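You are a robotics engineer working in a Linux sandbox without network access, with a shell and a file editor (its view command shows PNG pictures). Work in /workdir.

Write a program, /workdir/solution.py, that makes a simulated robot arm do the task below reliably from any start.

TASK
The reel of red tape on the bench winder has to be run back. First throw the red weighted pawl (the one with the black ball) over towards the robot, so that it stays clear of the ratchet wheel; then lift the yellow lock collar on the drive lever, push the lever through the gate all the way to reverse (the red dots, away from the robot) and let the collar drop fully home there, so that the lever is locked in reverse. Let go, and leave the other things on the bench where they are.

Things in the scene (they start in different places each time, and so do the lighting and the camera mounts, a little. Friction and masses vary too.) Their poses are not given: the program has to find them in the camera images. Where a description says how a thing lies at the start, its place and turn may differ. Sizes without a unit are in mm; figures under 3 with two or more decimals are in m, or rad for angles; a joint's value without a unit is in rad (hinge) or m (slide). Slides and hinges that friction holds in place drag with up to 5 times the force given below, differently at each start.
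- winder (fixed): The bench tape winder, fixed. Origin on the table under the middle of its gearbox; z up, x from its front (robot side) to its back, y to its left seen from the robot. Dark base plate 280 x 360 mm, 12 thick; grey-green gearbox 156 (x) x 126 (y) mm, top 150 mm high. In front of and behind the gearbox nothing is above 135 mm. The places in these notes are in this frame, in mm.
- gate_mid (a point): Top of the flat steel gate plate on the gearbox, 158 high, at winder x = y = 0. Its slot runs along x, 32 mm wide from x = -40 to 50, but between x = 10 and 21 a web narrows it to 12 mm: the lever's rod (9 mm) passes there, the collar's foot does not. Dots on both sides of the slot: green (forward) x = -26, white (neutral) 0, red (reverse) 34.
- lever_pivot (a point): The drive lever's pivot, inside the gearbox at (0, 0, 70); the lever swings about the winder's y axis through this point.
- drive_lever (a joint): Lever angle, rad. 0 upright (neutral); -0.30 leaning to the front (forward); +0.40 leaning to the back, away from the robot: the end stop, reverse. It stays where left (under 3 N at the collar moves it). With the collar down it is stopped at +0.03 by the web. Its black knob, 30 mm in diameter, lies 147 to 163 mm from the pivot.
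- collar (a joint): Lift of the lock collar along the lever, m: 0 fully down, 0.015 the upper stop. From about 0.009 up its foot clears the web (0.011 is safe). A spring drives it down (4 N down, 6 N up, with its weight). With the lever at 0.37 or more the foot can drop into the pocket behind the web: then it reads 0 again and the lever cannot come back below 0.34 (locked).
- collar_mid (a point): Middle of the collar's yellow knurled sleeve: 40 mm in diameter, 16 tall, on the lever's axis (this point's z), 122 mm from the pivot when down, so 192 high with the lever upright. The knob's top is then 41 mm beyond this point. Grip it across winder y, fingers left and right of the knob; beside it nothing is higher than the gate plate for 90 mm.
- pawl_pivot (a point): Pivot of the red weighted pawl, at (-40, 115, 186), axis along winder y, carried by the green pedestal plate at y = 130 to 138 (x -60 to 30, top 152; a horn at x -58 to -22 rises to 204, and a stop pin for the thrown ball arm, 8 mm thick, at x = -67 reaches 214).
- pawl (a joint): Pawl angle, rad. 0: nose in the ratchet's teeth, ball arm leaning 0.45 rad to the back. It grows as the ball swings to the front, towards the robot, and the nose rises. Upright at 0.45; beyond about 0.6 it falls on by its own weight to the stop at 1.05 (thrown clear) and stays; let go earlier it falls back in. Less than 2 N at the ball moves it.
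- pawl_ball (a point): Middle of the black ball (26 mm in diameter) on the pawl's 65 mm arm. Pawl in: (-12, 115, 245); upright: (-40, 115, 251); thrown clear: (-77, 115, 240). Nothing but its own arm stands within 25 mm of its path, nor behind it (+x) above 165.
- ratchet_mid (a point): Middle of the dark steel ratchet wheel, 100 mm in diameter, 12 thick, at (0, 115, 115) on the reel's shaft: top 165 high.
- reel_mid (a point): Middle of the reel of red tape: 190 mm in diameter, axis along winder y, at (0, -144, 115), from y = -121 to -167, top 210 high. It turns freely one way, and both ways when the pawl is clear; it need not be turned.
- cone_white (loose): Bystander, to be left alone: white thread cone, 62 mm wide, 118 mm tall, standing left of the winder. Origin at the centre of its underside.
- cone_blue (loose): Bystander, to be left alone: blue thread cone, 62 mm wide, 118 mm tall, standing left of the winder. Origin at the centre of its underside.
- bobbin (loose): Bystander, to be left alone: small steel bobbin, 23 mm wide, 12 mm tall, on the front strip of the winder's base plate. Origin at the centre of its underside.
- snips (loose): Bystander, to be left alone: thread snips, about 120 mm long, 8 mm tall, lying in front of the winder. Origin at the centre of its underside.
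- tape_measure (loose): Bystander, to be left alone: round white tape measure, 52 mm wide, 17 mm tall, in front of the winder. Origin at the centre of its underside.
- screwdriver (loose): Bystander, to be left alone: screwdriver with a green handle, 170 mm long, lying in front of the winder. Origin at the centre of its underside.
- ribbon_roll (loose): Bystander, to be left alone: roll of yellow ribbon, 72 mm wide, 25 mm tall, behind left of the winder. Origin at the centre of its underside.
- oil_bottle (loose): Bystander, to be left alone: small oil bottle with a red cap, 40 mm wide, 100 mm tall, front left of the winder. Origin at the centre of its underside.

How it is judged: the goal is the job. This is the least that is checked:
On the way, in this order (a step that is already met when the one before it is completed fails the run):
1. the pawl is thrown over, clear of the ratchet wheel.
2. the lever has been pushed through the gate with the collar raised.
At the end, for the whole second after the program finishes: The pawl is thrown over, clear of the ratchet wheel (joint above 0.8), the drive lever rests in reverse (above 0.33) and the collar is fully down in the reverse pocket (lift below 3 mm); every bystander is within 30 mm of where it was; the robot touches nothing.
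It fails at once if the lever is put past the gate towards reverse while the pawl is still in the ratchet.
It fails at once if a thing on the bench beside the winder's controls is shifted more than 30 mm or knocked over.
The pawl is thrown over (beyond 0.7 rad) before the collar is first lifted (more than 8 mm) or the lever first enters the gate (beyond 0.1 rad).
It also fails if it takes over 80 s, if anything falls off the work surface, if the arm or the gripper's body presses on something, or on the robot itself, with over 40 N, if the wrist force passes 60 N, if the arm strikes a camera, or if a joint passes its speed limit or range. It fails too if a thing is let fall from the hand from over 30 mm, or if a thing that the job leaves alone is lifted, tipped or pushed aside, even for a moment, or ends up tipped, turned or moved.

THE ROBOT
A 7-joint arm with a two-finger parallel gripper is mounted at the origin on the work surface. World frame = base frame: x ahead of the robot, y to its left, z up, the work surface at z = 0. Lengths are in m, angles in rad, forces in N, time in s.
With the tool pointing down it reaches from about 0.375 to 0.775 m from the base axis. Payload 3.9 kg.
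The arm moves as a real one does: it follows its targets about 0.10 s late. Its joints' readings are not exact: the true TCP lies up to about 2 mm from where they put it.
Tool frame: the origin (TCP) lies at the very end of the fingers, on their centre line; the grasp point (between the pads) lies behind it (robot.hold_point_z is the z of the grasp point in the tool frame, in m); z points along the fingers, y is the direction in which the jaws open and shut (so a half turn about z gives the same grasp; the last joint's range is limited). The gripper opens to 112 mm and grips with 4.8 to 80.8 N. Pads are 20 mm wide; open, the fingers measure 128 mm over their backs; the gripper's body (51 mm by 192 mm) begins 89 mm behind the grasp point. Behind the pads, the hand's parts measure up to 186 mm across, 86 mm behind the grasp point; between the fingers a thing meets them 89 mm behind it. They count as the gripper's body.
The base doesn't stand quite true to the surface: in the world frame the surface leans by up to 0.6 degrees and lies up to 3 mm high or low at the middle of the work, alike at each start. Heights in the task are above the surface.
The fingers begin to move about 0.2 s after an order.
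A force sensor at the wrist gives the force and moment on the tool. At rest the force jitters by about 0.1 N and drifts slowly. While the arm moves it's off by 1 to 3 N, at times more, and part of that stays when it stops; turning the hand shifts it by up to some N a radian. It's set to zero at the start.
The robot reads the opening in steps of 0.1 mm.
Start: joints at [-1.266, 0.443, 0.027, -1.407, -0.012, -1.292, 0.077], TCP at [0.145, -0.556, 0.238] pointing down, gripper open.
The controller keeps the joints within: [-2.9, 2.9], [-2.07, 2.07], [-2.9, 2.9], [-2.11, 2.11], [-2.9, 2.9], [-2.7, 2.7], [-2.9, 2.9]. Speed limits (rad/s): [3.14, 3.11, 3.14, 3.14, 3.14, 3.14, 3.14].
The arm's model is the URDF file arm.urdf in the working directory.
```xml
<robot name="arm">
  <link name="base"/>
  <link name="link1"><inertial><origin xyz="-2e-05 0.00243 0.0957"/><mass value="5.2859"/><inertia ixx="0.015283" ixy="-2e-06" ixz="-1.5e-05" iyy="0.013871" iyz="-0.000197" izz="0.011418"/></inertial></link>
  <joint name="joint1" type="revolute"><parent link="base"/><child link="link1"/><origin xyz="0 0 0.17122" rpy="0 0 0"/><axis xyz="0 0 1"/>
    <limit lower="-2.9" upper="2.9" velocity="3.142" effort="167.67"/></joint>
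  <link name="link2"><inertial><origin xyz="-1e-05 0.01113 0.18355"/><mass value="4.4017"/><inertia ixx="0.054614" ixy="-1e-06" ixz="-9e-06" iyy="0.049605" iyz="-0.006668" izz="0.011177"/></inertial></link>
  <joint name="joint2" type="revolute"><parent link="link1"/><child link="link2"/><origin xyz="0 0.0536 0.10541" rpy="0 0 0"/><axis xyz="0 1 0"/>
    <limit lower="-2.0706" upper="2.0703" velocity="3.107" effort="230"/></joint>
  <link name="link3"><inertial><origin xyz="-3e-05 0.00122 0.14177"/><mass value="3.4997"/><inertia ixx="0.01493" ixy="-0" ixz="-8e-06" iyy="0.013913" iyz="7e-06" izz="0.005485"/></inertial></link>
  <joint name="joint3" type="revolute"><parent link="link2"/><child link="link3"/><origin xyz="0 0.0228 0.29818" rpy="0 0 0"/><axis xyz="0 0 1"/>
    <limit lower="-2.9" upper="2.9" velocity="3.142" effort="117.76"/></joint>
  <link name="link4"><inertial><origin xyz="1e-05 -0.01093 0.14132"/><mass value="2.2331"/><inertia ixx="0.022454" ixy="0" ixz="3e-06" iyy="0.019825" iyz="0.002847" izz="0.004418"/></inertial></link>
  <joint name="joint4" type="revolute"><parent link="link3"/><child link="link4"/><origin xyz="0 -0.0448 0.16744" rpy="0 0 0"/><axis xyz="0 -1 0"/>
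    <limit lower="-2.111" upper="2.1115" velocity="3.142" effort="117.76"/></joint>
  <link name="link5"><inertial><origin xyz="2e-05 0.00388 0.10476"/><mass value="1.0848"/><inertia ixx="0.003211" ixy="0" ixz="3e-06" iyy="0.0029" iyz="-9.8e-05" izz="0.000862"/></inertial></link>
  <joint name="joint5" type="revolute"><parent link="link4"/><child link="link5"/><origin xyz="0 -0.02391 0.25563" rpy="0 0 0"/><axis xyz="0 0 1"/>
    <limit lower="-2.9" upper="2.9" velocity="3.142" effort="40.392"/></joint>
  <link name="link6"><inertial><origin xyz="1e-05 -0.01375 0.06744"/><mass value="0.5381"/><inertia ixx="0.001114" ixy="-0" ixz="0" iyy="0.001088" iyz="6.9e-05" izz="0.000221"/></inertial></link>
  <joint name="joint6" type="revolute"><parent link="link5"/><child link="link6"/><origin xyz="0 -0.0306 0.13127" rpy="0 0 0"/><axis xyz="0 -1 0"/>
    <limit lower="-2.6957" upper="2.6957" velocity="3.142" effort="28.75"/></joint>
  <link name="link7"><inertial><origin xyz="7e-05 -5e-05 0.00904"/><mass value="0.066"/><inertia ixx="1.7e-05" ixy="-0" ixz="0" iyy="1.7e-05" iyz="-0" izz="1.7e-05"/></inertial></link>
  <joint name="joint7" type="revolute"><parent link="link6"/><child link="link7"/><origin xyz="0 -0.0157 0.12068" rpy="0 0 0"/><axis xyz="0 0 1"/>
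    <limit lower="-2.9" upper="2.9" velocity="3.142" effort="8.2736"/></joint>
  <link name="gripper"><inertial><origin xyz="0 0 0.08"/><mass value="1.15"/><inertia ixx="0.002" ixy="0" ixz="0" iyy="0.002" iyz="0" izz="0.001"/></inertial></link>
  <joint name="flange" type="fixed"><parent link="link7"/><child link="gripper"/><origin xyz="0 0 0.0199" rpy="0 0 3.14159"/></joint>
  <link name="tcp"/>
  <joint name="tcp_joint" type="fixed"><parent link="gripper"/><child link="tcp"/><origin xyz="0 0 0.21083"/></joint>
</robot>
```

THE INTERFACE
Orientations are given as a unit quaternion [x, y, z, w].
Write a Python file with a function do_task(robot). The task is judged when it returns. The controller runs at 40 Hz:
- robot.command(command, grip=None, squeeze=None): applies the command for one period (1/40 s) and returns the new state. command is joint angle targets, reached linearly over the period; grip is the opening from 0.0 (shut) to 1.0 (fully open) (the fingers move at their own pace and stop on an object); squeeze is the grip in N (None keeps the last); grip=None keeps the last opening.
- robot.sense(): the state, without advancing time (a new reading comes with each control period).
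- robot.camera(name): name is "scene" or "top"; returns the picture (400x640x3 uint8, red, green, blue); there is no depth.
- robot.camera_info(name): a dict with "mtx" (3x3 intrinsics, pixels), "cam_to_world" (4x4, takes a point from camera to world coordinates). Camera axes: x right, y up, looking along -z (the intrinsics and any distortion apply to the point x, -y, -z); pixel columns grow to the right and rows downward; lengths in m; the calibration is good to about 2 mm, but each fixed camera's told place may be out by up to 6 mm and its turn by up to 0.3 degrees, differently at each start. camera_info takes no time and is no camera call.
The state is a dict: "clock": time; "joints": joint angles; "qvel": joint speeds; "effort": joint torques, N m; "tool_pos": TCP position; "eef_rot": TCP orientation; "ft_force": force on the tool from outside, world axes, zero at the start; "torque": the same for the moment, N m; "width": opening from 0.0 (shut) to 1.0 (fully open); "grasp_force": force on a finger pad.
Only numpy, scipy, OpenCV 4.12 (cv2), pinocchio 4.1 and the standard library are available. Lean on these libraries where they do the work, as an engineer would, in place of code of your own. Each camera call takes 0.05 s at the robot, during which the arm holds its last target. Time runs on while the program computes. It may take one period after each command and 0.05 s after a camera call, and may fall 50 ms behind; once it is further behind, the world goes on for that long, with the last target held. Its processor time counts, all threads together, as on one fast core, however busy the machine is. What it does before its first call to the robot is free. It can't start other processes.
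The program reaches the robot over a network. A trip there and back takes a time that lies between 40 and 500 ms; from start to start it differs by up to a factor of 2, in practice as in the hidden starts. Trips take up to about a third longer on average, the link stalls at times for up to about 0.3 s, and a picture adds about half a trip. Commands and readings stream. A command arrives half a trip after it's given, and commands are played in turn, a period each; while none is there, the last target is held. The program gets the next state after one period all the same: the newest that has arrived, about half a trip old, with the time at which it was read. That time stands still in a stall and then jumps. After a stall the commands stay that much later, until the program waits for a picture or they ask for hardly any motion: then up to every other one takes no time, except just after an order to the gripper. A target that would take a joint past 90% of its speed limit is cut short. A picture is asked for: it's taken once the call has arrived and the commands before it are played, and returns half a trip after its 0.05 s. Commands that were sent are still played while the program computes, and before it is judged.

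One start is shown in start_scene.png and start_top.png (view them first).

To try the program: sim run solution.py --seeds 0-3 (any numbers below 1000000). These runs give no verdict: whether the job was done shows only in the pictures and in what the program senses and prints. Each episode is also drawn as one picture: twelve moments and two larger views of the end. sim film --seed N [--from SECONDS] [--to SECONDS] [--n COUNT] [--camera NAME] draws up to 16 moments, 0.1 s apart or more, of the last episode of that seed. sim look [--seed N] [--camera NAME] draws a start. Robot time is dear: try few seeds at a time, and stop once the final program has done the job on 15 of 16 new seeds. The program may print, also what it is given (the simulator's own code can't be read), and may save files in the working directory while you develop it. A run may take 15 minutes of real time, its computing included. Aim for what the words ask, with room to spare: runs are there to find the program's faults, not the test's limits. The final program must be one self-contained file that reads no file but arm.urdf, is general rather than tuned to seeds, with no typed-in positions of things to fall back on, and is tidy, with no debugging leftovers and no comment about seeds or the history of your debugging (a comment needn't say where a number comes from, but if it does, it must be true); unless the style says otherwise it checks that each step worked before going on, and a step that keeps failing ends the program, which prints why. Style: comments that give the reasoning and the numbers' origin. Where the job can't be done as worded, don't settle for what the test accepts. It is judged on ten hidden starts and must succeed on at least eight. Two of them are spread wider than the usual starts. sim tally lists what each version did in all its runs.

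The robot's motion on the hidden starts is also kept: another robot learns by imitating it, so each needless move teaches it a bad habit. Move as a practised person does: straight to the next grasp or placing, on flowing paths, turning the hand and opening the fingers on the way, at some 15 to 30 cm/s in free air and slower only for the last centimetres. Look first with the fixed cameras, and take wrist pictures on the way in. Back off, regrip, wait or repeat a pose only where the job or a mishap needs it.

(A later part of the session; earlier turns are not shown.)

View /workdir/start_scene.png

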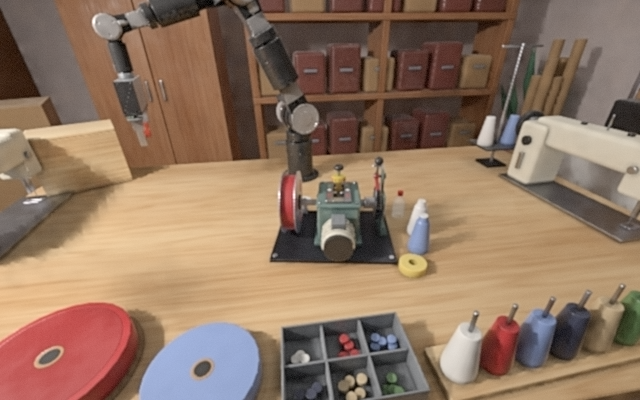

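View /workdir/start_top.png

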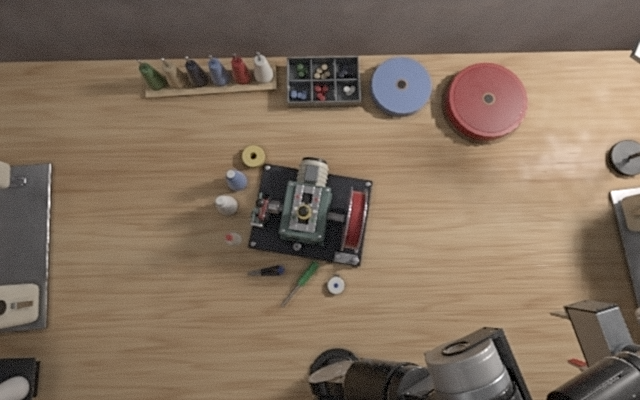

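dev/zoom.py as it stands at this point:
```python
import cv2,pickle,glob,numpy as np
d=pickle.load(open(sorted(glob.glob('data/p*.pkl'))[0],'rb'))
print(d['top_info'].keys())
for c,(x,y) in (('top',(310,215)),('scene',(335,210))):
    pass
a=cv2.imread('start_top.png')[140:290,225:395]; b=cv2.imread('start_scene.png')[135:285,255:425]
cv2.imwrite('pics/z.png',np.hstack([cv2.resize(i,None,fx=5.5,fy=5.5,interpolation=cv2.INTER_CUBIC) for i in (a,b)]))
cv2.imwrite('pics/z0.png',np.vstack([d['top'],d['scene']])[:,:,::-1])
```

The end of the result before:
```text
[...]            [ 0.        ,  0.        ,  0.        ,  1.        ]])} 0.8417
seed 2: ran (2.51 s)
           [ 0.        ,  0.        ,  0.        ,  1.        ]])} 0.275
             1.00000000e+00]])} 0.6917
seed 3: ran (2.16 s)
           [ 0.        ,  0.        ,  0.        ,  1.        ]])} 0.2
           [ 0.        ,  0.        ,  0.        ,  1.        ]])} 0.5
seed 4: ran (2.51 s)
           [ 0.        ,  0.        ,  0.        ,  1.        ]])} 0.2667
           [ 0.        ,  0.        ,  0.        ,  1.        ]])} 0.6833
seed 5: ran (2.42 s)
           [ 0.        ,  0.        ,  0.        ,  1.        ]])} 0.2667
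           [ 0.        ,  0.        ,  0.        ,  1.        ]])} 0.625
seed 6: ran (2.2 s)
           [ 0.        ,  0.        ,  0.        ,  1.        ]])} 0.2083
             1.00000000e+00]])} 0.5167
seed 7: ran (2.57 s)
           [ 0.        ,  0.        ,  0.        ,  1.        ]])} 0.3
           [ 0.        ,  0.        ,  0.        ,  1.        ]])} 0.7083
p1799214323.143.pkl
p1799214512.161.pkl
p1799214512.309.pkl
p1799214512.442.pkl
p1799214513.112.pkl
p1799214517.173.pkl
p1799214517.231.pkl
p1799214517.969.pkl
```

```bash
cd /workdir; for s in $(seq 2 17); do cp pics/look_$((2*s-2)).png looks/top_$s.png; cp pics/look_$((2*s-1)).png looks/scene_$s.png; done
cat > dev/vis.py <<'E'
import cv2,pickle,glob,numpy as np,time
from scipy.optimize import least_squares
from scipy.ndimage import map_coordinates
from scipy.spatial.transform import Rotation as Rot
class Cam:
    def __init__(s,info,img):
        s.K=np.array(info['mtx']);T=np.array(info['cam_to_world']);s.R=T[:3,:3]@np.diag([1,-1,-1.]);s.p=T[:3,3];s.img=img.astype(np.float32)
    def proj(s,P,e=None):
        c=(P-s.p)
        if e is not None: c=(c-e[:3])@Rot.from_rotvec(e[3:6]).as_matrix()
        c=c@s.R@s.K.T
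        return c[...,:2]/c[...,2:]
    def samp(s,uv):
        sh=uv.shape[:-1];u=uv.reshape(-1,uv.shape[-2],2).astype(np.float32)
        return cv2.remap(s.img,u,None,cv2.INTER_LINEAR,borderMode=cv2.BORDER_REPLICATE).reshape(*sh,3)
def W(w,P):
    return np.asarray(P)@Rot.from_euler('z',w[2]).as_matrix().T+[w[0],w[1],0]
def coarse(cam):
    st=.005;xs=np.arange(.15,1.05,st);ys=np.arange(-.6,.6,st)
    G=np.stack([*np.meshgrid(xs,ys,indexing='ij'),np.full((len(xs),len(ys)),.012)],-1)
    L=np.log(cam.samp(cam.proj(G))[...,0]+10)
    a=np.arange(-50,51)*st;X,Y=np.meshgrid(a,a,indexing='ij');best=[]
    for yaw in np.radians(np.arange(-90,90,3)):
        c,s=np.cos(yaw),np.sin(yaw)
        d=np.maximum(abs(c*X+s*Y)-.14,abs(-s*X+c*Y)-.18)
        T=(d*np.exp(-.5*(d/.008)**2)).astype(np.float32);T[T>0]/=T[T>0].sum();T[T<0]/=-T[T<0].sum()
        _,v,_,(j,i)=cv2.minMaxLoc(cv2.matchTemplate(L,T,cv2.TM_CCORR));best.append((v,xs[i+50],ys[j+50],yaw))
    return max(best)
def edges(cam,w,rng=5):
    out=[]
    for ax,sg in((0,1),(0,-1),(1,1),(1,-1)):
        h=np.array([.14,.18]);t=np.arange(-h[1-ax]+.01,h[1-ax]-.005,.006)
        P=np.zeros((len(t),3));P[:,ax]=sg*h[ax];P[:,1-ax]=t;n=np.zeros(3);n[ax]=sg
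        facing=(W(w,n)-W(w,0*n))@(cam.p-W(w,P[0]))>0
        P[:,2]=0 if facing else .012
        uv=cam.proj(W(w,P));d=uv[-1]-uv[0];N=np.array([d[1],-d[0]])/np.hypot(*d)
        if N@(cam.proj(W(w,P[0]+.01*n))-uv[0])<0:N=-N
        o=np.arange(-rng-3,rng+3.01,.25)
        c=cam.samp(uv[:,None]+o[:,None]*N)
        r=c[...,0];g=r[:,8:]-r[:,:-8];k=g[:,8:-8].argmax(1)+12;i=np.arange(len(t))
        ins,outs=c[i,k-10],c[i,k+10]
        ok=(ins[:,0]<.55*outs[:,0])&(np.ptp(ins,axis=1)<22)&(outs[:,0]>1.2*outs[:,2])&(outs[:,1]>.65*outs[:,0])&(outs[:,1]<.92*outs[:,0])
        win=r[i[:,None],k[:,None]+np.arange(-10,11)]
        fr=np.clip((win-ins[:,:1])/np.maximum(outs[:,:1]-ins[:,:1],1),0,1)
        off=o[k]+.25*(10.5-fr.sum(1))
        out.append(np.c_[P,uv+off[:,None]*N,np.tile(N,(len(t),1))][ok])
    return np.vstack(out)
def res(cam,w,E,e=None,b=0): return ((cam.proj(W(w,E[:,:3]),e)-E[:,3:5])*E[:,5:]).sum(1)+b
if __name__=='__main__':
  tiles=[]
  for f in sorted(glob.glob('data/p*.pkl')):
    d=pickle.load(open(f,'rb'));cams=[Cam(d[c+'_info'],d[c]) for c in('top','scene')]
    t=time.process_time();v,*w0=coarse(cams[0]);t=time.process_time()-t
    s=f'{v:.2f} {t:.2f} ';row=[]
    for cam in cams:
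        w=np.r_[w0,0]
        for rng in(6,2):
            E=edges(cam,w,rng);r=least_squares(lambda x:res(cam,x,E,b=x[3]),w,loss='cauchy',f_scale=.3,x_scale=[.003,.003,.02,1]);w=r.x
        s+=f'| {w[0]*1e3:.1f} {w[1]*1e3:.1f} {np.degrees(w[2]):.2f} b{w[3]:.2f} n{len(E)} mad{np.median(abs(r.fun)):.2f}'
        c=cam.proj(W(w,[0,0,.11])).round()-[80,70];Z=5.5
        im=cv2.warpAffine(cam.img.astype(np.uint8),np.array([[Z,0,-Z*c[0]],[0,Z,-Z*c[1]]]),(880,770),flags=cv2.INTER_CUBIC)[...,::-1].copy()
        for p in E[:,3:5]:cv2.circle(im,tuple(((p-c)*Z).round().astype(int)),2,(0,255,0),-1)
        for p in cam.proj(W(w,np.array([[-12,115,245],[0,0,192],[0,0,225],[-78,63,150],[78,63,150],[78,-63,150],[-78,-63,150],[34,16,158],[34,-16,158],[0,-121,210],[0,-167,210]])/1e3)):cv2.circle(im,tuple(((p-c)*Z).round().astype(int)),3,(255,255,0),-1)
        row.append(im)
    tiles.append(np.hstack(row));print(s)
  cv2.imwrite('pics/z.png',np.vstack(tiles[:2]))
E
python dev/vis.py
```

View /workdir/pics/z.png

```text
0.51 0.05 | 584.9 4.0 -22.02 b0.32 n130 mad0.20| 567.5 3.6 -22.14 b0.12 n50 mad0.06
0.57 0.05 | 553.3 -161.1 2.41 b-0.05 n129 mad0.09| 554.2 -155.7 2.23 b-0.94 n124 mad0.12
0.61 0.05 | 623.1 50.7 -18.00 b-0.09 n143 mad0.17| 617.7 52.8 -17.31 b0.06 n77 mad0.08
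0.66 0.04 | 582.0 -125.9 -18.00 b0.01 n129 mad0.16| 576.8 -123.3 -17.56 b-1.18 n100 mad0.11
0.54 0.05 | 625.7 130.8 6.76 b-0.09 n128 mad0.15| 1366.9 521.6 -153.54 b64.86 n4 mad0.07
0.48 0.04 | 531.7 14.6 0.68 b0.25 n94 mad0.18| 532.0 15.9 0.66 b-0.29 n50 mad0.13
0.58 0.06 | 573.3 130.8 29.22 b-0.10 n125 mad0.14| 570.8 128.9 29.40 b-0.44 n94 mad0.14
0.67 0.05 | 638.0 -3.9 -5.31 b-0.05 n120 mad0.15| 631.3 -0.4 -5.62 b-0.14 n96 mad0.13
```

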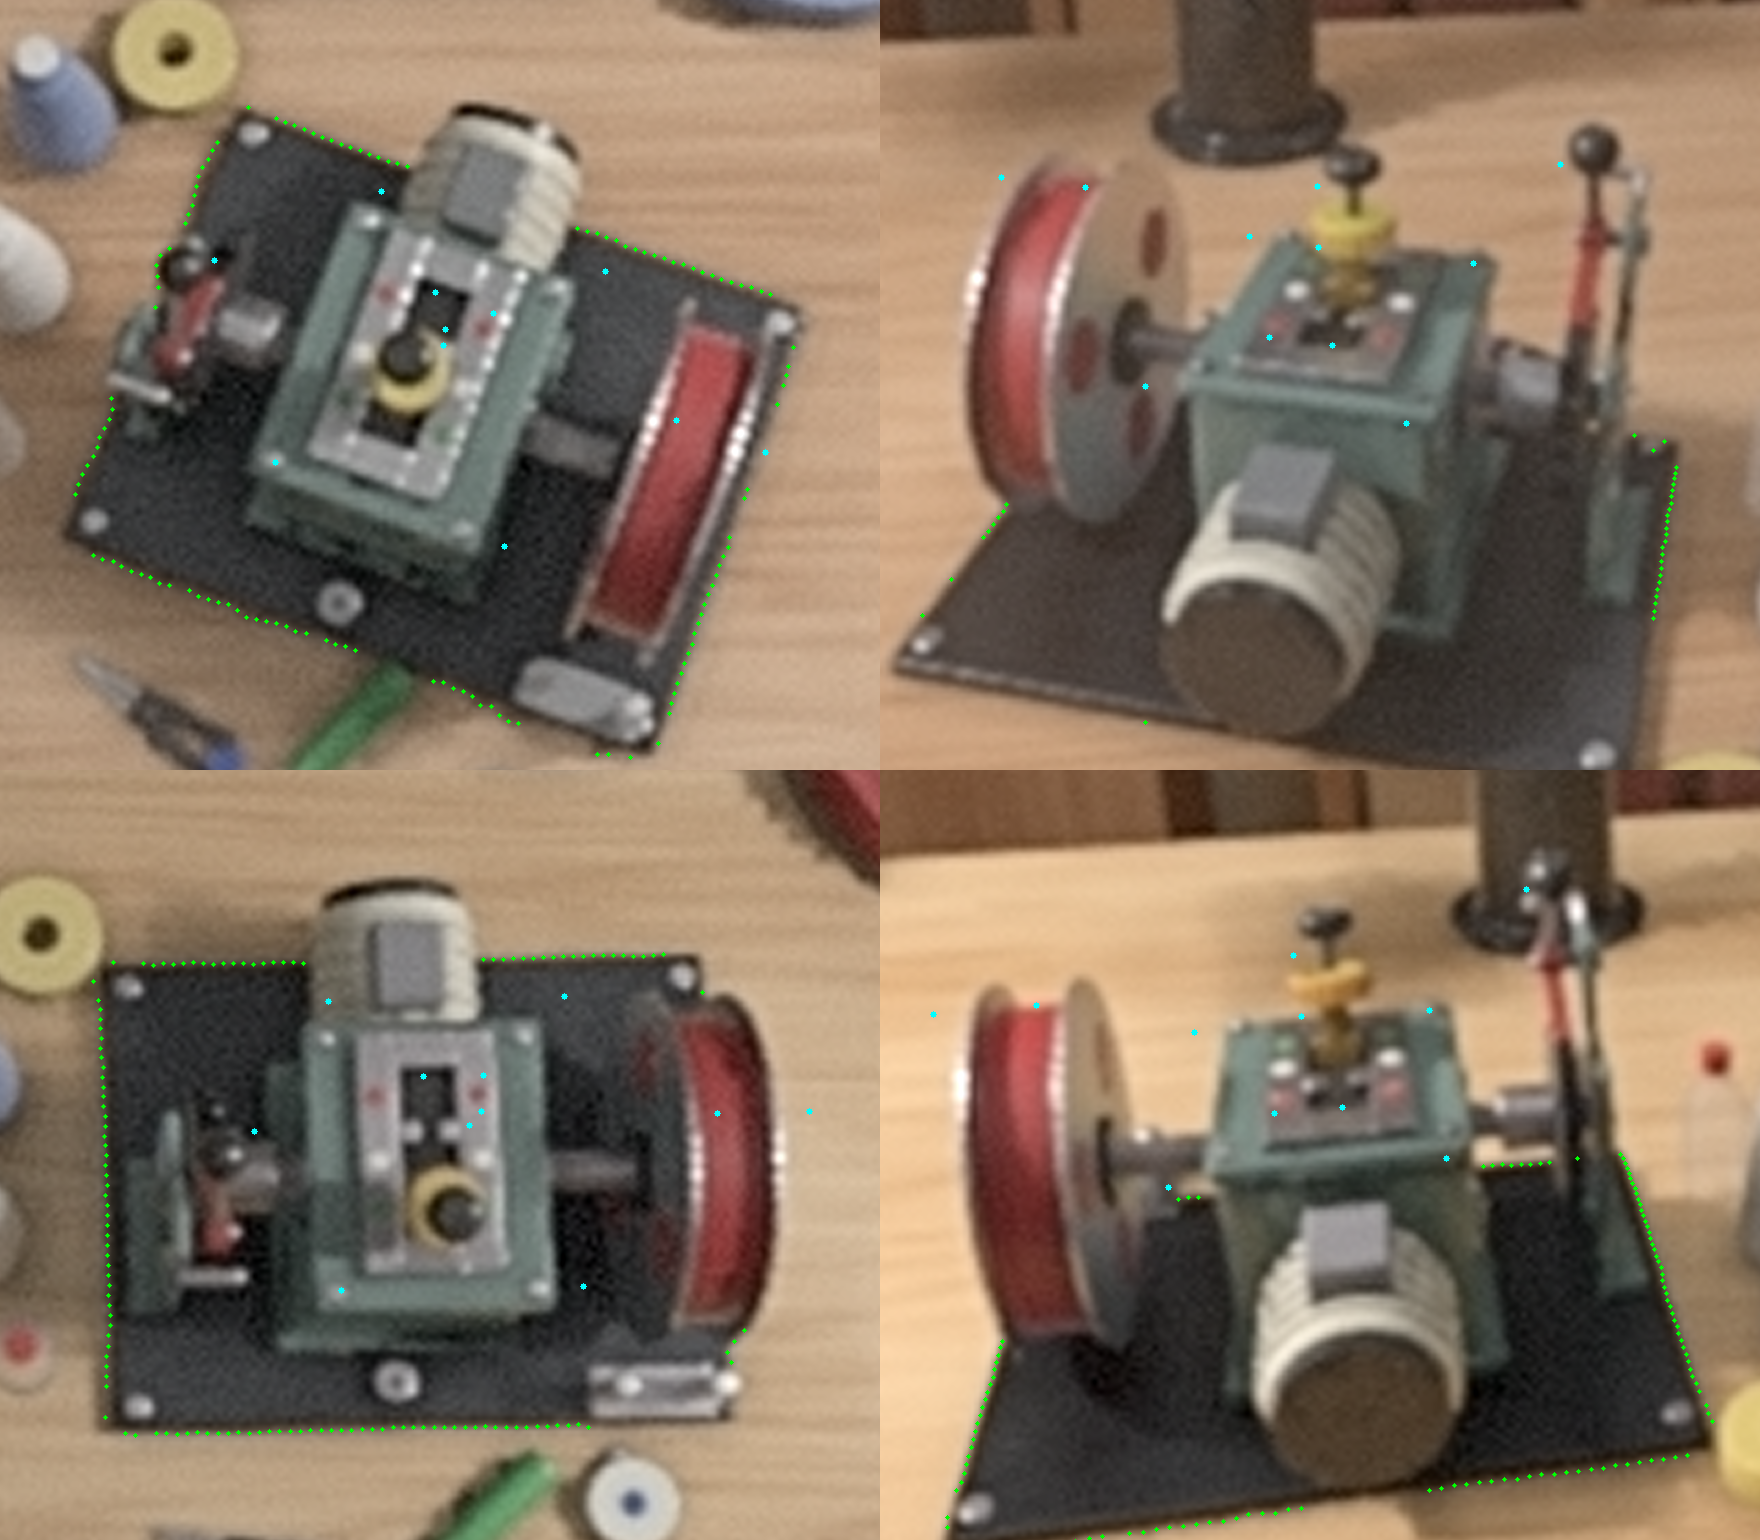

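```bash
cd /workdir; cat > dev/rect.py <<'E'
from vis import *
acc={z:[] for z in(.015,.159)}
g=np.arange(-200,200.01,.5)/1e3
for f in sorted(glob.glob('data/p*.pkl')):
    d=pickle.load(open(f,'rb'));cam=Cam(d['top_info'],d['top']);v,*w0=coarse(cam);w=np.r_[w0,0]
    for rng in(6,2):
        E=edges(cam,w,rng);w=least_squares(lambda x:res(cam,x,E,b=x[3]),w,loss='cauchy',f_scale=.3,x_scale=[.003,.003,.02,1]).x
    for z in acc:
        G=np.stack([*np.meshgrid(-g,-g,indexing='ij'),np.full((len(g),len(g)),z)],-1)
        acc[z].append(cv2.remap(cam.img,cam.proj(W(w,G)).astype(np.float32),None,cv2.INTER_CUBIC))
    im=acc[.159][-1];red=im[...,0]-im[...,1];o=[]
    for ch,x0,y0 in((red,34,40),(red,34,-10),(im.sum(2),0,40),(im.sum(2),0,-10)):
        m=np.hypot(G[...,0]*1e3-x0,G[...,1]*1e3-y0)<9;v=ch[m];wt=np.clip(v-(np.median(v)+v.max())/2,0,None);o+=list((G[m][:,:2]*wt[:,None]).sum(0)/wt.sum()*1e3)
    print(np.round(o,1))
im=np.hstack([np.mean(acc[z],0) for z in acc]).clip(0,255).astype(np.uint8)[...,::-1].copy()
for k in range(0,801,100):
    for o in(0,801):
        for j in range(0,801,100): cv2.circle(im,(o+k,j),2,(0,255,255),-1)
cv2.imwrite('pics/z.png',im)
E
python dev/rect.py
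```

View /workdir/pics/z.png

```text
[ 27.3  39.6  27.6 -12.9  -7.3  40.3  -6.6 -13.2]
[ 27.   40.9  27.1 -11.5  -7.9  40.7  -7.7 -12.5]
[ 27.   40.2  27.1 -12.2  -7.4  40.6  -4.5 -12.1]
[ 27.   39.9  27.1 -12.1  -3.6  34.9   1.8  -2.7]
[ 26.8  40.5  26.9 -11.3  -8.   40.9  -8.1 -11.8]
[ 27.   40.5  27.1 -11.8  -7.6  41.1  -7.4 -13.7]
[ 26.7  41.2  26.7 -10.8  -8.1  41.8  -8.2 -11.8]
[ 27.   40.2  27.2 -12.5  -6.7  38.3  -6.4 -12.5]
```

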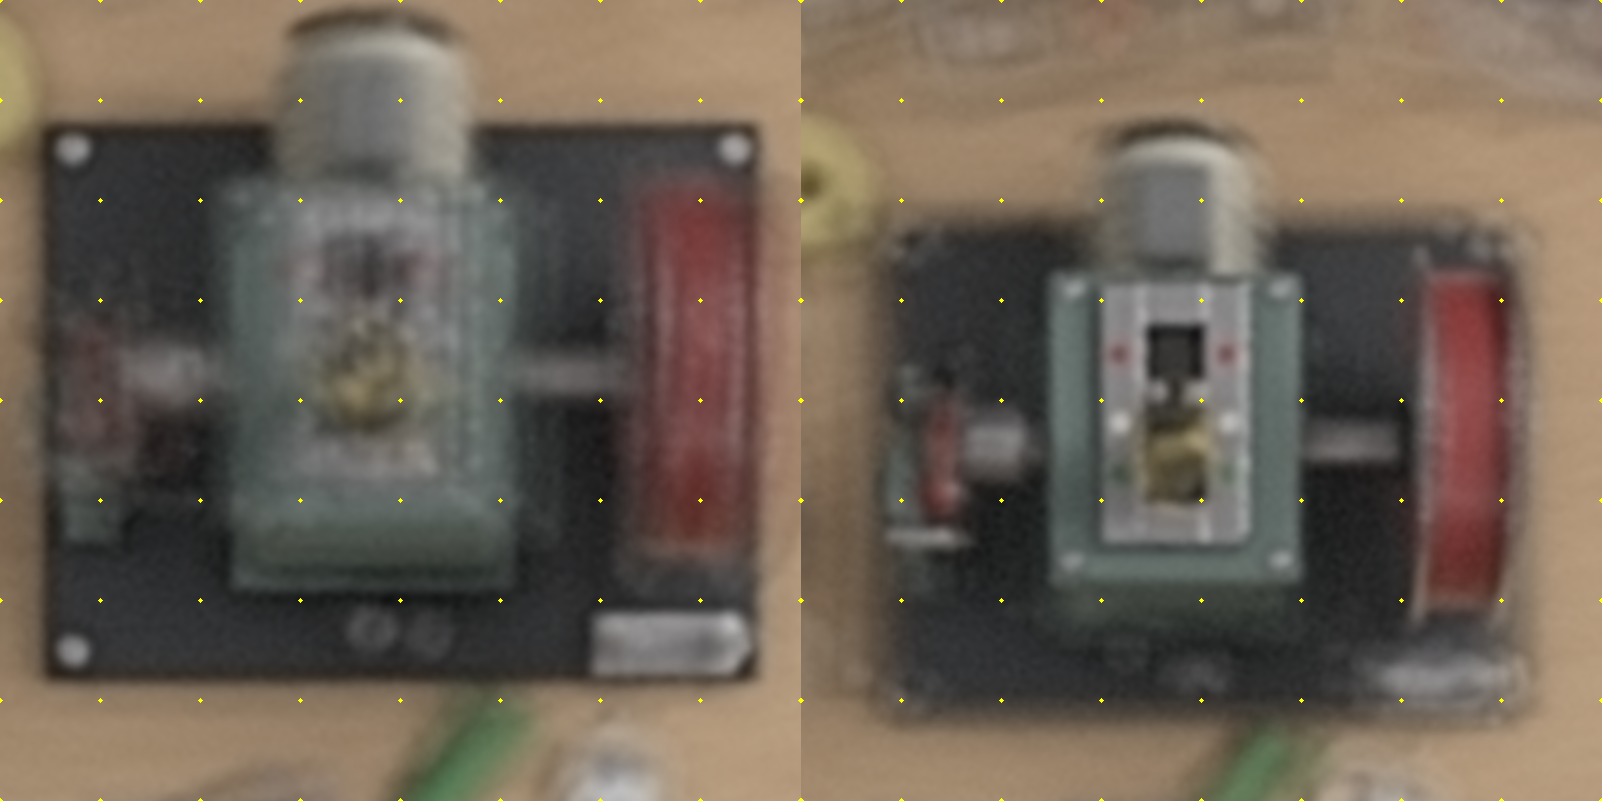

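```bash
cd /workdir; sed -i 's/(red,34,40),(red,34,-10),(im.sum(2),0,40),(im.sum(2),0,-10)/(red,24,41),(red,24,-12),(im.sum(2),-10,41),(im.sum(2),-10,-12)/' dev/rect.py; python dev/rect.py
cat > solution.py <<'E'
"""Throw the winder's pawl clear, then lock its drive lever in reverse."""
import cv2
import numpy as np
import pinocchio as pin
from scipy.interpolate import BSpline
from scipy.optimize import least_squares
from scipy.spatial.transform import Rotation

cv2.setNumThreads(1)
MM = 1e-3
DT = 1 / 40
X, Y, Z = np.eye(3)

PLATE_HALF = np.array([140, 180]) * MM
PLATE_TOP = 12 * MM
PLATE_MID = np.array([10, -14.5, 0]) * MM
LEVER_PIVOT = np.array([0, 0, 70]) * MM
COLLAR_ARM = 122 * MM
COLLAR_WIDTH = 40 * MM
KNOB_ARM = 155 * MM
REVERSE = 0.40
OPENING = 112 * MM


class StepFailed(Exception):
    pass


def lever_axis(angle):
    return np.array([np.sin(angle), 0, np.cos(angle)])


def on_lever(angle, arm):
    return LEVER_PIVOT + arm * lever_axis(angle)


class Frame:
    def __init__(self, x, y, z, yaw):
        self.origin, self.yaw = np.array([x, y, z]), yaw
        self.rot = pin.exp3(yaw * Z)

    def to_world(self, points):
        return np.asarray(points) @ self.rot.T + self.origin

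    def from_world(self, points):
        return (np.asarray(points) - self.origin) @ self.rot


class Camera:
    def __init__(self, info):
        pose = np.asarray(info["cam_to_world"])
        self.mtx = np.asarray(info["mtx"])
        self.rot = pose[:3, :3] @ np.diag([1.0, -1.0, -1.0])
        self.place = pose[:3, 3]
        self.error = np.zeros(6)

    def project(self, points):
        rays = (points - self.place - self.error[:3]) @ pin.exp3(self.error[3:]) @ self.rot @ self.mtx.T
        return rays[..., :2] / rays[..., 2:]


def sample(image, pixels):
    return cv2.remap(image.astype(np.float32), pixels.astype(np.float32), None,
                     cv2.INTER_LINEAR, borderMode=cv2.BORDER_REPLICATE)


def search_plate(camera, image):
    step, half = 5 * MM, 50
    xs, ys = np.arange(0.1, 1.1, step), np.arange(-0.7, 0.7, step)
    grid = np.stack(np.broadcast_arrays(xs[:, None], ys, PLATE_TOP), -1)
    plan = np.log(sample(image[..., 0], camera.project(grid)) + 10)
    u, v = np.mgrid[-half:half + 1, -half:half + 1] * step
    found = []
    for yaw in np.radians(np.arange(-75, 76, 3)):
        c, s = np.cos(yaw), np.sin(yaw)
        outside = np.maximum(abs(c * u + s * v) - PLATE_HALF[0], abs(c * v - s * u) - PLATE_HALF[1])
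        kernel = (outside * np.exp(-0.5 * (outside / (8 * MM)) ** 2)).astype(np.float32)
        for side in (kernel > 0, kernel < 0):
            kernel[side] /= abs(kernel[side].sum())
        _, score, _, (j, i) = cv2.minMaxLoc(cv2.matchTemplate(plan, kernel, cv2.TM_CCORR))
        found.append((score, xs[i + half], ys[j + half], yaw))
    score, x, y, yaw = max(found)
    return Frame(*Frame(x, y, 0, yaw).to_world(-PLATE_MID), yaw)


def plate_edges(camera, image, winder, reach):
    eye = winder.from_world(camera.place)
    offsets = np.arange(-reach - 2.5, reach + 2.6, 0.25)
    rows = []
    for axis, sign in ((0, 1), (0, -1), (1, 1), (1, -1)):
        out, along = sign * np.eye(3)[axis], np.eye(3)[1 - axis]
        span = PLATE_HALF[1 - axis] - 10 * MM
        points = PLATE_MID + PLATE_HALF[axis] * out + np.outer(np.arange(-span, span, 6 * MM), along)
        points[:, 2] = 0 if out @ (eye - points[0]) > 0 else PLATE_TOP
        pixels = camera.project(winder.to_world(points))
        du, dv = pixels[-1] - pixels[0]
        normal = np.array([dv, -du]) / np.hypot(du, dv)
        normal *= np.sign(normal @ (camera.project(winder.to_world(points[0] + MM * out)) - pixels[0]))
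        colour = sample(image, pixels[:, None] + offsets[:, None] * normal)
        red = colour[..., 0]
        peak = (red[:, 14:-6] - red[:, 6:-14]).argmax(1) + 10
        cut = colour[np.arange(len(points))[:, None], peak[:, None] + np.arange(-10, 11)]
        dark, wood = cut[:, :3].mean(1), cut[:, -3:].mean(1)
        good = ((dark[:, 0] < 0.65 * wood[:, 0]) & (np.ptp(dark, axis=1) < 30)
                & (wood[:, 0] > 1.15 * wood[:, 2])
                & (wood[:, 1] > 0.62 * wood[:, 0]) & (wood[:, 1] < 0.95 * wood[:, 0]))
        share = np.clip((cut[..., 0] - dark[:, :1]) / np.maximum(wood[:, :1] - dark[:, :1], 1), 0, 1)
        shift = offsets[peak] + 0.25 * (10.5 - share.sum(1))
        rows.append(np.c_[points, pixels + shift[:, None] * normal, np.tile(normal, (len(points), 1))][good])
    return np.vstack(rows)


def locate_winder(cameras, images):
    winder = search_plate(cameras[0], images[0])
    spread = np.r_[[2.5 * MM] * 3, [np.radians(0.12)] * 3, 0.3]
    start = np.r_[winder.origin, winder.yaw]
    scale = np.r_[[2 * MM] * 3, 0.01, spread, spread]

    def unpack(x):
        x = x * scale
        for camera, error in zip(cameras, x[4:].reshape(2, 7)):
            camera.error = error[:6]
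        return Frame(*(start + x[:4])), x[10::7]

    def misfit(x, edges):
        frame, swell = unpack(x)
        return [((camera.project(frame.to_world(e[:, :3])) - e[:, 3:5]) * e[:, 5:]).sum(1) + s
                for camera, e, s in zip(cameras, edges, swell)]

    def residuals(x, edges, noise):
        off = np.concatenate(misfit(x, edges)) / noise
        return np.r_[0.5 * np.sign(off) * np.sqrt(np.log1p(off ** 2)), x[2], x[4:]]

    x = np.zeros(len(scale))
    for reach, noise in ((7, 1.5), (4, 0.6), (2, 0.3)):
        edges = [plate_edges(c, im, winder, reach) for c, im in zip(cameras, images)]
        x = least_squares(residuals, x, args=(edges, noise), method="lm", ftol=1e-4).x
        winder, _ = unpack(x)
    hits = [int((abs(off) < 0.6).sum()) for off in misfit(x, edges)]
    print("winder", (winder.origin / MM).round(1), np.degrees(winder.yaw).round(2), hits, x[4:].round(1))
    return winder


def measure_lever(camera, image, winder):
    turn = np.linspace(0, 2 * np.pi, 24, endpoint=False)
    corner = np.round(camera.project(winder.to_world(on_lever(0, COLLAR_ARM)))).astype(int) - 32
    patch = image[corner[1]:corner[1] + 64, corner[0]:corner[0] + 64].astype(np.float32)
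    yellow = np.clip((np.minimum(patch[..., 0], patch[..., 1]) - patch[..., 2]) / (patch.sum(2) + 60) - 0.03, 0, 0.12)
    angles = np.arange(-0.36, 0.47, 0.01)
    scores = []
    for angle in angles:
        ring = np.outer(np.cos(turn), lever_axis(angle + np.pi / 2)) + np.outer(np.sin(turn), Y)
        drawing = np.zeros((256, 256), np.uint8)
        for shade, arm, discs in ((255, COLLAR_ARM, ((-8, 20), (8, 20))), (0, KNOB_ARM, ((-6, 10), (0, 15), (6, 10)))):
            points = np.vstack([on_lever(angle, arm + h * MM) + r * MM * ring for h, r in discs])
            pixels = (camera.project(winder.to_world(points)) - corner + 0.5) * 4 - 0.5
            cv2.fillConvexPoly(drawing, cv2.convexHull(np.round(pixels * 16).astype(np.int32)), shade, shift=4)
        drawing = cv2.GaussianBlur(cv2.resize(drawing, (64, 64), interpolation=cv2.INTER_AREA), (0, 0), 0.8)
        scores.append(np.corrcoef(drawing.ravel(), yellow.ravel())[0, 1])
    best = int(np.clip(np.argmax(scores), 1, len(angles) - 2))
    a, b, c = scores[best - 1:best + 2]
    angle = angles[best] + 0.005 * (a - c) / (a - 2 * b + c)
    print("lever", round(angle, 3), round(b, 2))
    return angle


class Arm:
    def __init__(self, robot):
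        self.model = pin.buildModelFromUrdf("arm.urdf")
        self.data = self.model.createData()
        self.tcp = self.model.getFrameId("tcp")
        self.robot = robot
        self.state = robot.sense()
        self.joints = np.array(self.state["joints"])

    def work_in(self, frame):
        self.frame = frame
        pose = pin.SE3(pin.updateFramePlacement(self.model, self.data, self.tcp)) if False else None
        pin.framesForwardKinematics(self.model, self.data, self.joints)
        pose = self.data.oMf[self.tcp]
        rot = frame.rot.T @ pose.rotation
        self.pose = np.r_[frame.from_world(pose.translation), np.arctan2(rot[1, 0], rot[0, 0]), 0]

    def step(self, pose, gap=None, squeeze=None):
        rot = self.frame.rot @ pin.exp3(pose[3] * Z) @ pin.exp3(pose[4] * Y) @ np.diag([1.0, -1.0, -1.0])
        place = self.frame.to_world(pose[:3])
        q = self.joints.copy()
        for _ in range(4):
            jac = pin.computeFrameJacobian(self.model, self.data, q, self.tcp, pin.LOCAL_WORLD_ALIGNED)
            now = pin.updateFramePlacement(self.model, self.data, self.tcp)
            error = np.r_[place - now.translation, pin.log3(rot @ now.rotation.T)]
            free = [0, 1, 3, 4, 5, 6]
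            jac = jac[:, free]
            q[free] += np.linalg.solve(jac.T @ jac + 1e-5 * np.eye(6), jac.T @ error)
        if np.linalg.norm(error) > MM or abs(q - self.joints).max() > 2.5 * DT:
            raise StepFailed("the path leaves the arm's reach")
        self.joints, self.pose = q, np.array(pose)
        self.state = self.robot.command(q, grip=None if gap is None else gap / OPENING, squeeze=squeeze)

    def force(self):
        return np.asarray(self.state["ft_force"]) @ self.frame.rot

    def gap(self):
        return self.state["width"] * OPENING

    def plan(self, controls, speeds, accel=0.7):
        controls = np.vstack([self.pose, controls])
        degree = min(3, len(controls) - 1)
        knots = np.r_[[0] * degree, np.linspace(0, 1, len(controls) - degree + 1), [1] * degree]
        u = np.linspace(0, 1, 400)
        curve = BSpline(knots, np.c_[controls, np.r_[speeds[0], speeds]], degree)
        d1, d2 = curve(u, 1)[:, :3], (curve(u, 2)[:, :3] if degree > 1 else np.zeros((len(u), 3)))
        bend = np.linalg.norm(np.cross(d1, d2), axis=1) / (np.linalg.norm(d1, axis=1) ** 3 + 1e-12)
        path = curve(u)
        ds = np.linalg.norm(np.diff(path[:, :3], axis=0), axis=1)
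        s = np.r_[0, np.cumsum(ds)]
        v2 = np.minimum(path[:, 5] ** 2, accel / (bend + 1e-6))
        v2[[0, -1]] = 0
        v = np.sqrt((v2 + 2 * accel * abs(s[:, None] - s)).min(1))
        t = np.r_[0, np.cumsum(2 * ds / (v[1:] + v[:-1] + 1e-9))]
        ticks = np.interp(np.arange(-3, t[-1] / DT + 5) * DT, t, s)
        ticks = np.convolve(ticks, np.ones(4) / 4, "valid")[1:]
        return curve(np.interp(ticks, s, u))[:, :5]


def do_task(robot):
    arm = Arm(robot)
    names = ("top", "scene")
    cameras = [Camera(robot.camera_info(n)) for n in names]
    images = [robot.camera(n) for n in names]
    winder = locate_winder(cameras, images)
    angle = measure_lever(cameras[0], images[0], winder)
    arm.work_in(winder)
    tilt = -np.clip(1.5 * (np.hypot(*winder.origin[:2]) - 0.55), 0, 0.25)

    def at(x, y, z):
        return np.r_[x * MM, y * MM, z * MM, 0, tilt]

    def hold(angle, lift):
        return np.r_[on_lever(angle, COLLAR_ARM + lift) + robot.hold_point_z * lever_axis(tilt), 0, tilt]

    first = 0.6 * arm.pose + 0.4 * at(50, 0, 0)
    first[2] = 0.29
    for p in arm.plan([first, at(50, -60, 285), at(55, 70, 255), at(45, 115, 238), at(15, 115, 238), at(-10, 115, 238), at(-45, 115, 238)],
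                      [0.3, 0.3, 0.25, 0.15, 0.1, 0.1, 0.1]):
        arm.step(p, 10 * MM)
    grasp = hold(angle, 0)
    gx, _, gz = grasp[:3] / MM
    for p in arm.plan([at(-35, 100, 262), at(gx, 25, 272), at(gx, 0, 262), at(gx, 0, 235), at(gx, 0, gz + 20), grasp], [0.2, 0.2, 0.2, 0.15, 0.12, 0.06]):
        arm.step(p, 66 * MM)
    arm.step(grasp, 30 * MM, 15)
    robot.camera("scene")
    robot.camera("top")
    for _ in range(30):
        arm.step(grasp)
    side = arm.force()[1]
    print("grip", arm.gap(), arm.force())
    shift = np.zeros(5)

    def go(p):
        shift[1] += np.clip(arm.force()[1], -10, 10) * 0.1 * MM * DT
        arm.step(p + shift)
    for _ in range(40):
        go(grasp)
    for lift in np.linspace(0, 13.5 * MM, 20):
        go(hold(angle, lift))
    for _ in range(15):
        go(hold(angle, lift))
    for u in np.linspace(0, 1, 70):
        go(hold(angle + (0.41 - angle) * (1 - np.cos(np.pi * u)) / 2, lift))
    for _ in range(15):
        go(hold(0.41, lift))
    for lift in np.linspace(13.5 * MM, 0, 20):
        go(hold(0.41, lift))
    for _ in range(15):
        go(hold(0.41, lift))
    for _ in range(15):
        arm.step(arm.pose, 66 * MM)
    for p in arm.plan([arm.pose + [0, 0, 0.09, 0, 0]], [0.2]):
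        arm.step(p)
    robot.camera("scene")
    robot.camera("top")
E
cat > dev/log.py <<'E'
import pickle,time,os,sys
ns={'__name__':'sol'}
exec(compile(open('/workdir/solution.py').read(),'solution.py','exec'),ns)
class R:
    def __init__(s,r): s.r=r;s.log=[];s.pics=[];s.hold_point_z=r.hold_point_z;s.info={}
    def sense(s): return s.r.sense()
    def camera_info(s,n): s.info[n]=s.r.camera_info(n);return s.info[n]
    def camera(s,n): im=s.r.camera(n);s.pics.append((n,len(s.log),im));return im
    def command(s,q,grip=None,squeeze=None):
        st=s.r.command(q,grip=grip,squeeze=squeeze);s.log.append((q.copy(),grip,squeeze,st));return st
def do_task(robot):
    r=R(robot)
    try: ns['do_task'](r)
    finally:
        f=f'data/r{time.time():.2f}.pkl';print(f);pickle.dump((r.log,r.pics,r.info),open(f,'wb'))
E
cat > dev/t.py <<'E'
import sys,glob,pickle,time;sys.path.insert(0,'.')
from solution import *
for f in sorted(glob.glob('data/p*.pkl')):
    d=pickle.load(open(f,'rb'));c=[Camera(d[n+'_info']) for n in('top','scene')];t=time.process_time()
    w=locate_winder(c,[d['top'],d['scene']]);t1=time.process_time();measure_lever(c[0],d['top'],w);measure_lever(c[0],d['top2'],w);print(t1-t,time.process_time()-t1)
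E
python dev/t.py
```

```text
[ 24.7  39.5  24.5 -14.1  -9.1  40.2  -8.6 -16.3]
[ 23.2  41.5  23.3 -12.  -11.   41.  -10.8 -13.3]
[ 23.2  40.2  23.5 -13.   -9.4  40.9  -9.6 -19. ]
[ 22.9  40.2  23.3 -13.4 -11.4  40.  -10.9 -18.3]
[ 22.4  40.7  22.3 -12.7 -12.4  41.5 -12.4 -13.2]
[ 23.9  40.7  24.1 -12.2  -9.6  41.4  -9.3 -15. ]
[ 21.4  42.   21.3 -11.8 -12.7  41.5 -13.1 -12.3]
[ 22.3  40.2  23.  -13.5 -11.6  40.  -11.3 -15.7]
winder [574.2  20.5   2.1] -21.88 [130, 100] [-1.1 -0.1 -0.4 -0.2  1.3  0.4  0.3  1.1  0.1 -0.8 -0.2 -0.6 -0.5 -0.8]
lever -0.019 0.75
lever -0.02 0.75
0.1141860170000002 0.036912222999999855
winder [ 540.1 -144.2   -0.6] 2.39 [126, 117] [-0.5  0.5 -0.1  0.6  0.5 -0.  -0.3  0.5 -0.5  0.4 -0.   0.6  0.4 -2.1]
lever -0.31 0.72
lever -0.31 0.71
0.104876894 0.038439624999999866
winder [6.157e+02 6.940e+01 4.000e-01] -17.67 [136, 108] [-0.4  0.3  0.2  0.2  0.5  1.1 -0.5  0.4 -0.3 -0.5 -0.5  0.  -0.9 -0.6]
lever -0.083 0.77
lever -0.082 0.77
0.1004372389999999 0.03466240900000006
winder [ 570.2 -107.8   -0.7] -17.84 [113, 101] [-1.1  0.2 -0.2  0.1  1.4  0.5 -0.2  1.1 -0.2  0.7 -0.9  0.2 -0.4 -2.7]
lever -0.34 0.53
lever -0.341 0.54
0.1060176719999999 0.03972854600000009
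winder [615.4 137.6  -0.8] 6.8 [145, 77] [ 0.2 -1.1 -0.2 -1.2 -0.3 -0.1 -0.2 -0.2  1.1  0.7  0.5  0.5 -0.8 -0.3]
lever -0.18 0.6
lever -0.179 0.6
0.11380618900000017 0.042241076000000044
winder [5.207e+02 2.930e+01 1.000e-01] 0.72 [100, 111] [-0.1  0.2 -0.2  0.2  0.2  0.   0.5  0.1 -0.2  0.1 -0.3  0.2  0.1 -0.7]
lever 0.018 0.76
lever 0.018 0.76
0.10990197999999984 0.045197885000000326
winder [ 5.548e+02  1.379e+02 -2.000e-01] 29.34 [121, 114] [-0.5 -0.2 -0.  -0.1  0.5  0.3 -0.4  0.5  0.2  0.1  0.4  0.2 -0.5 -0.7]
lever -0.297 0.66
lever -0.296 0.7
0.10847432499999998 0.04886569900000026
winder [6.255e+02 1.320e+01 3.000e-01] -5.48 [120, 107] [-0.6  0.4 -0.1  0.4  0.7 -0.2 -0.3  0.6 -0.4 -0.2 -0.1 -0.2  0.5 -0.9]
lever -0.147 0.62
lever -0.146 0.62
0.11748543599999994 0.0413763140000003
```

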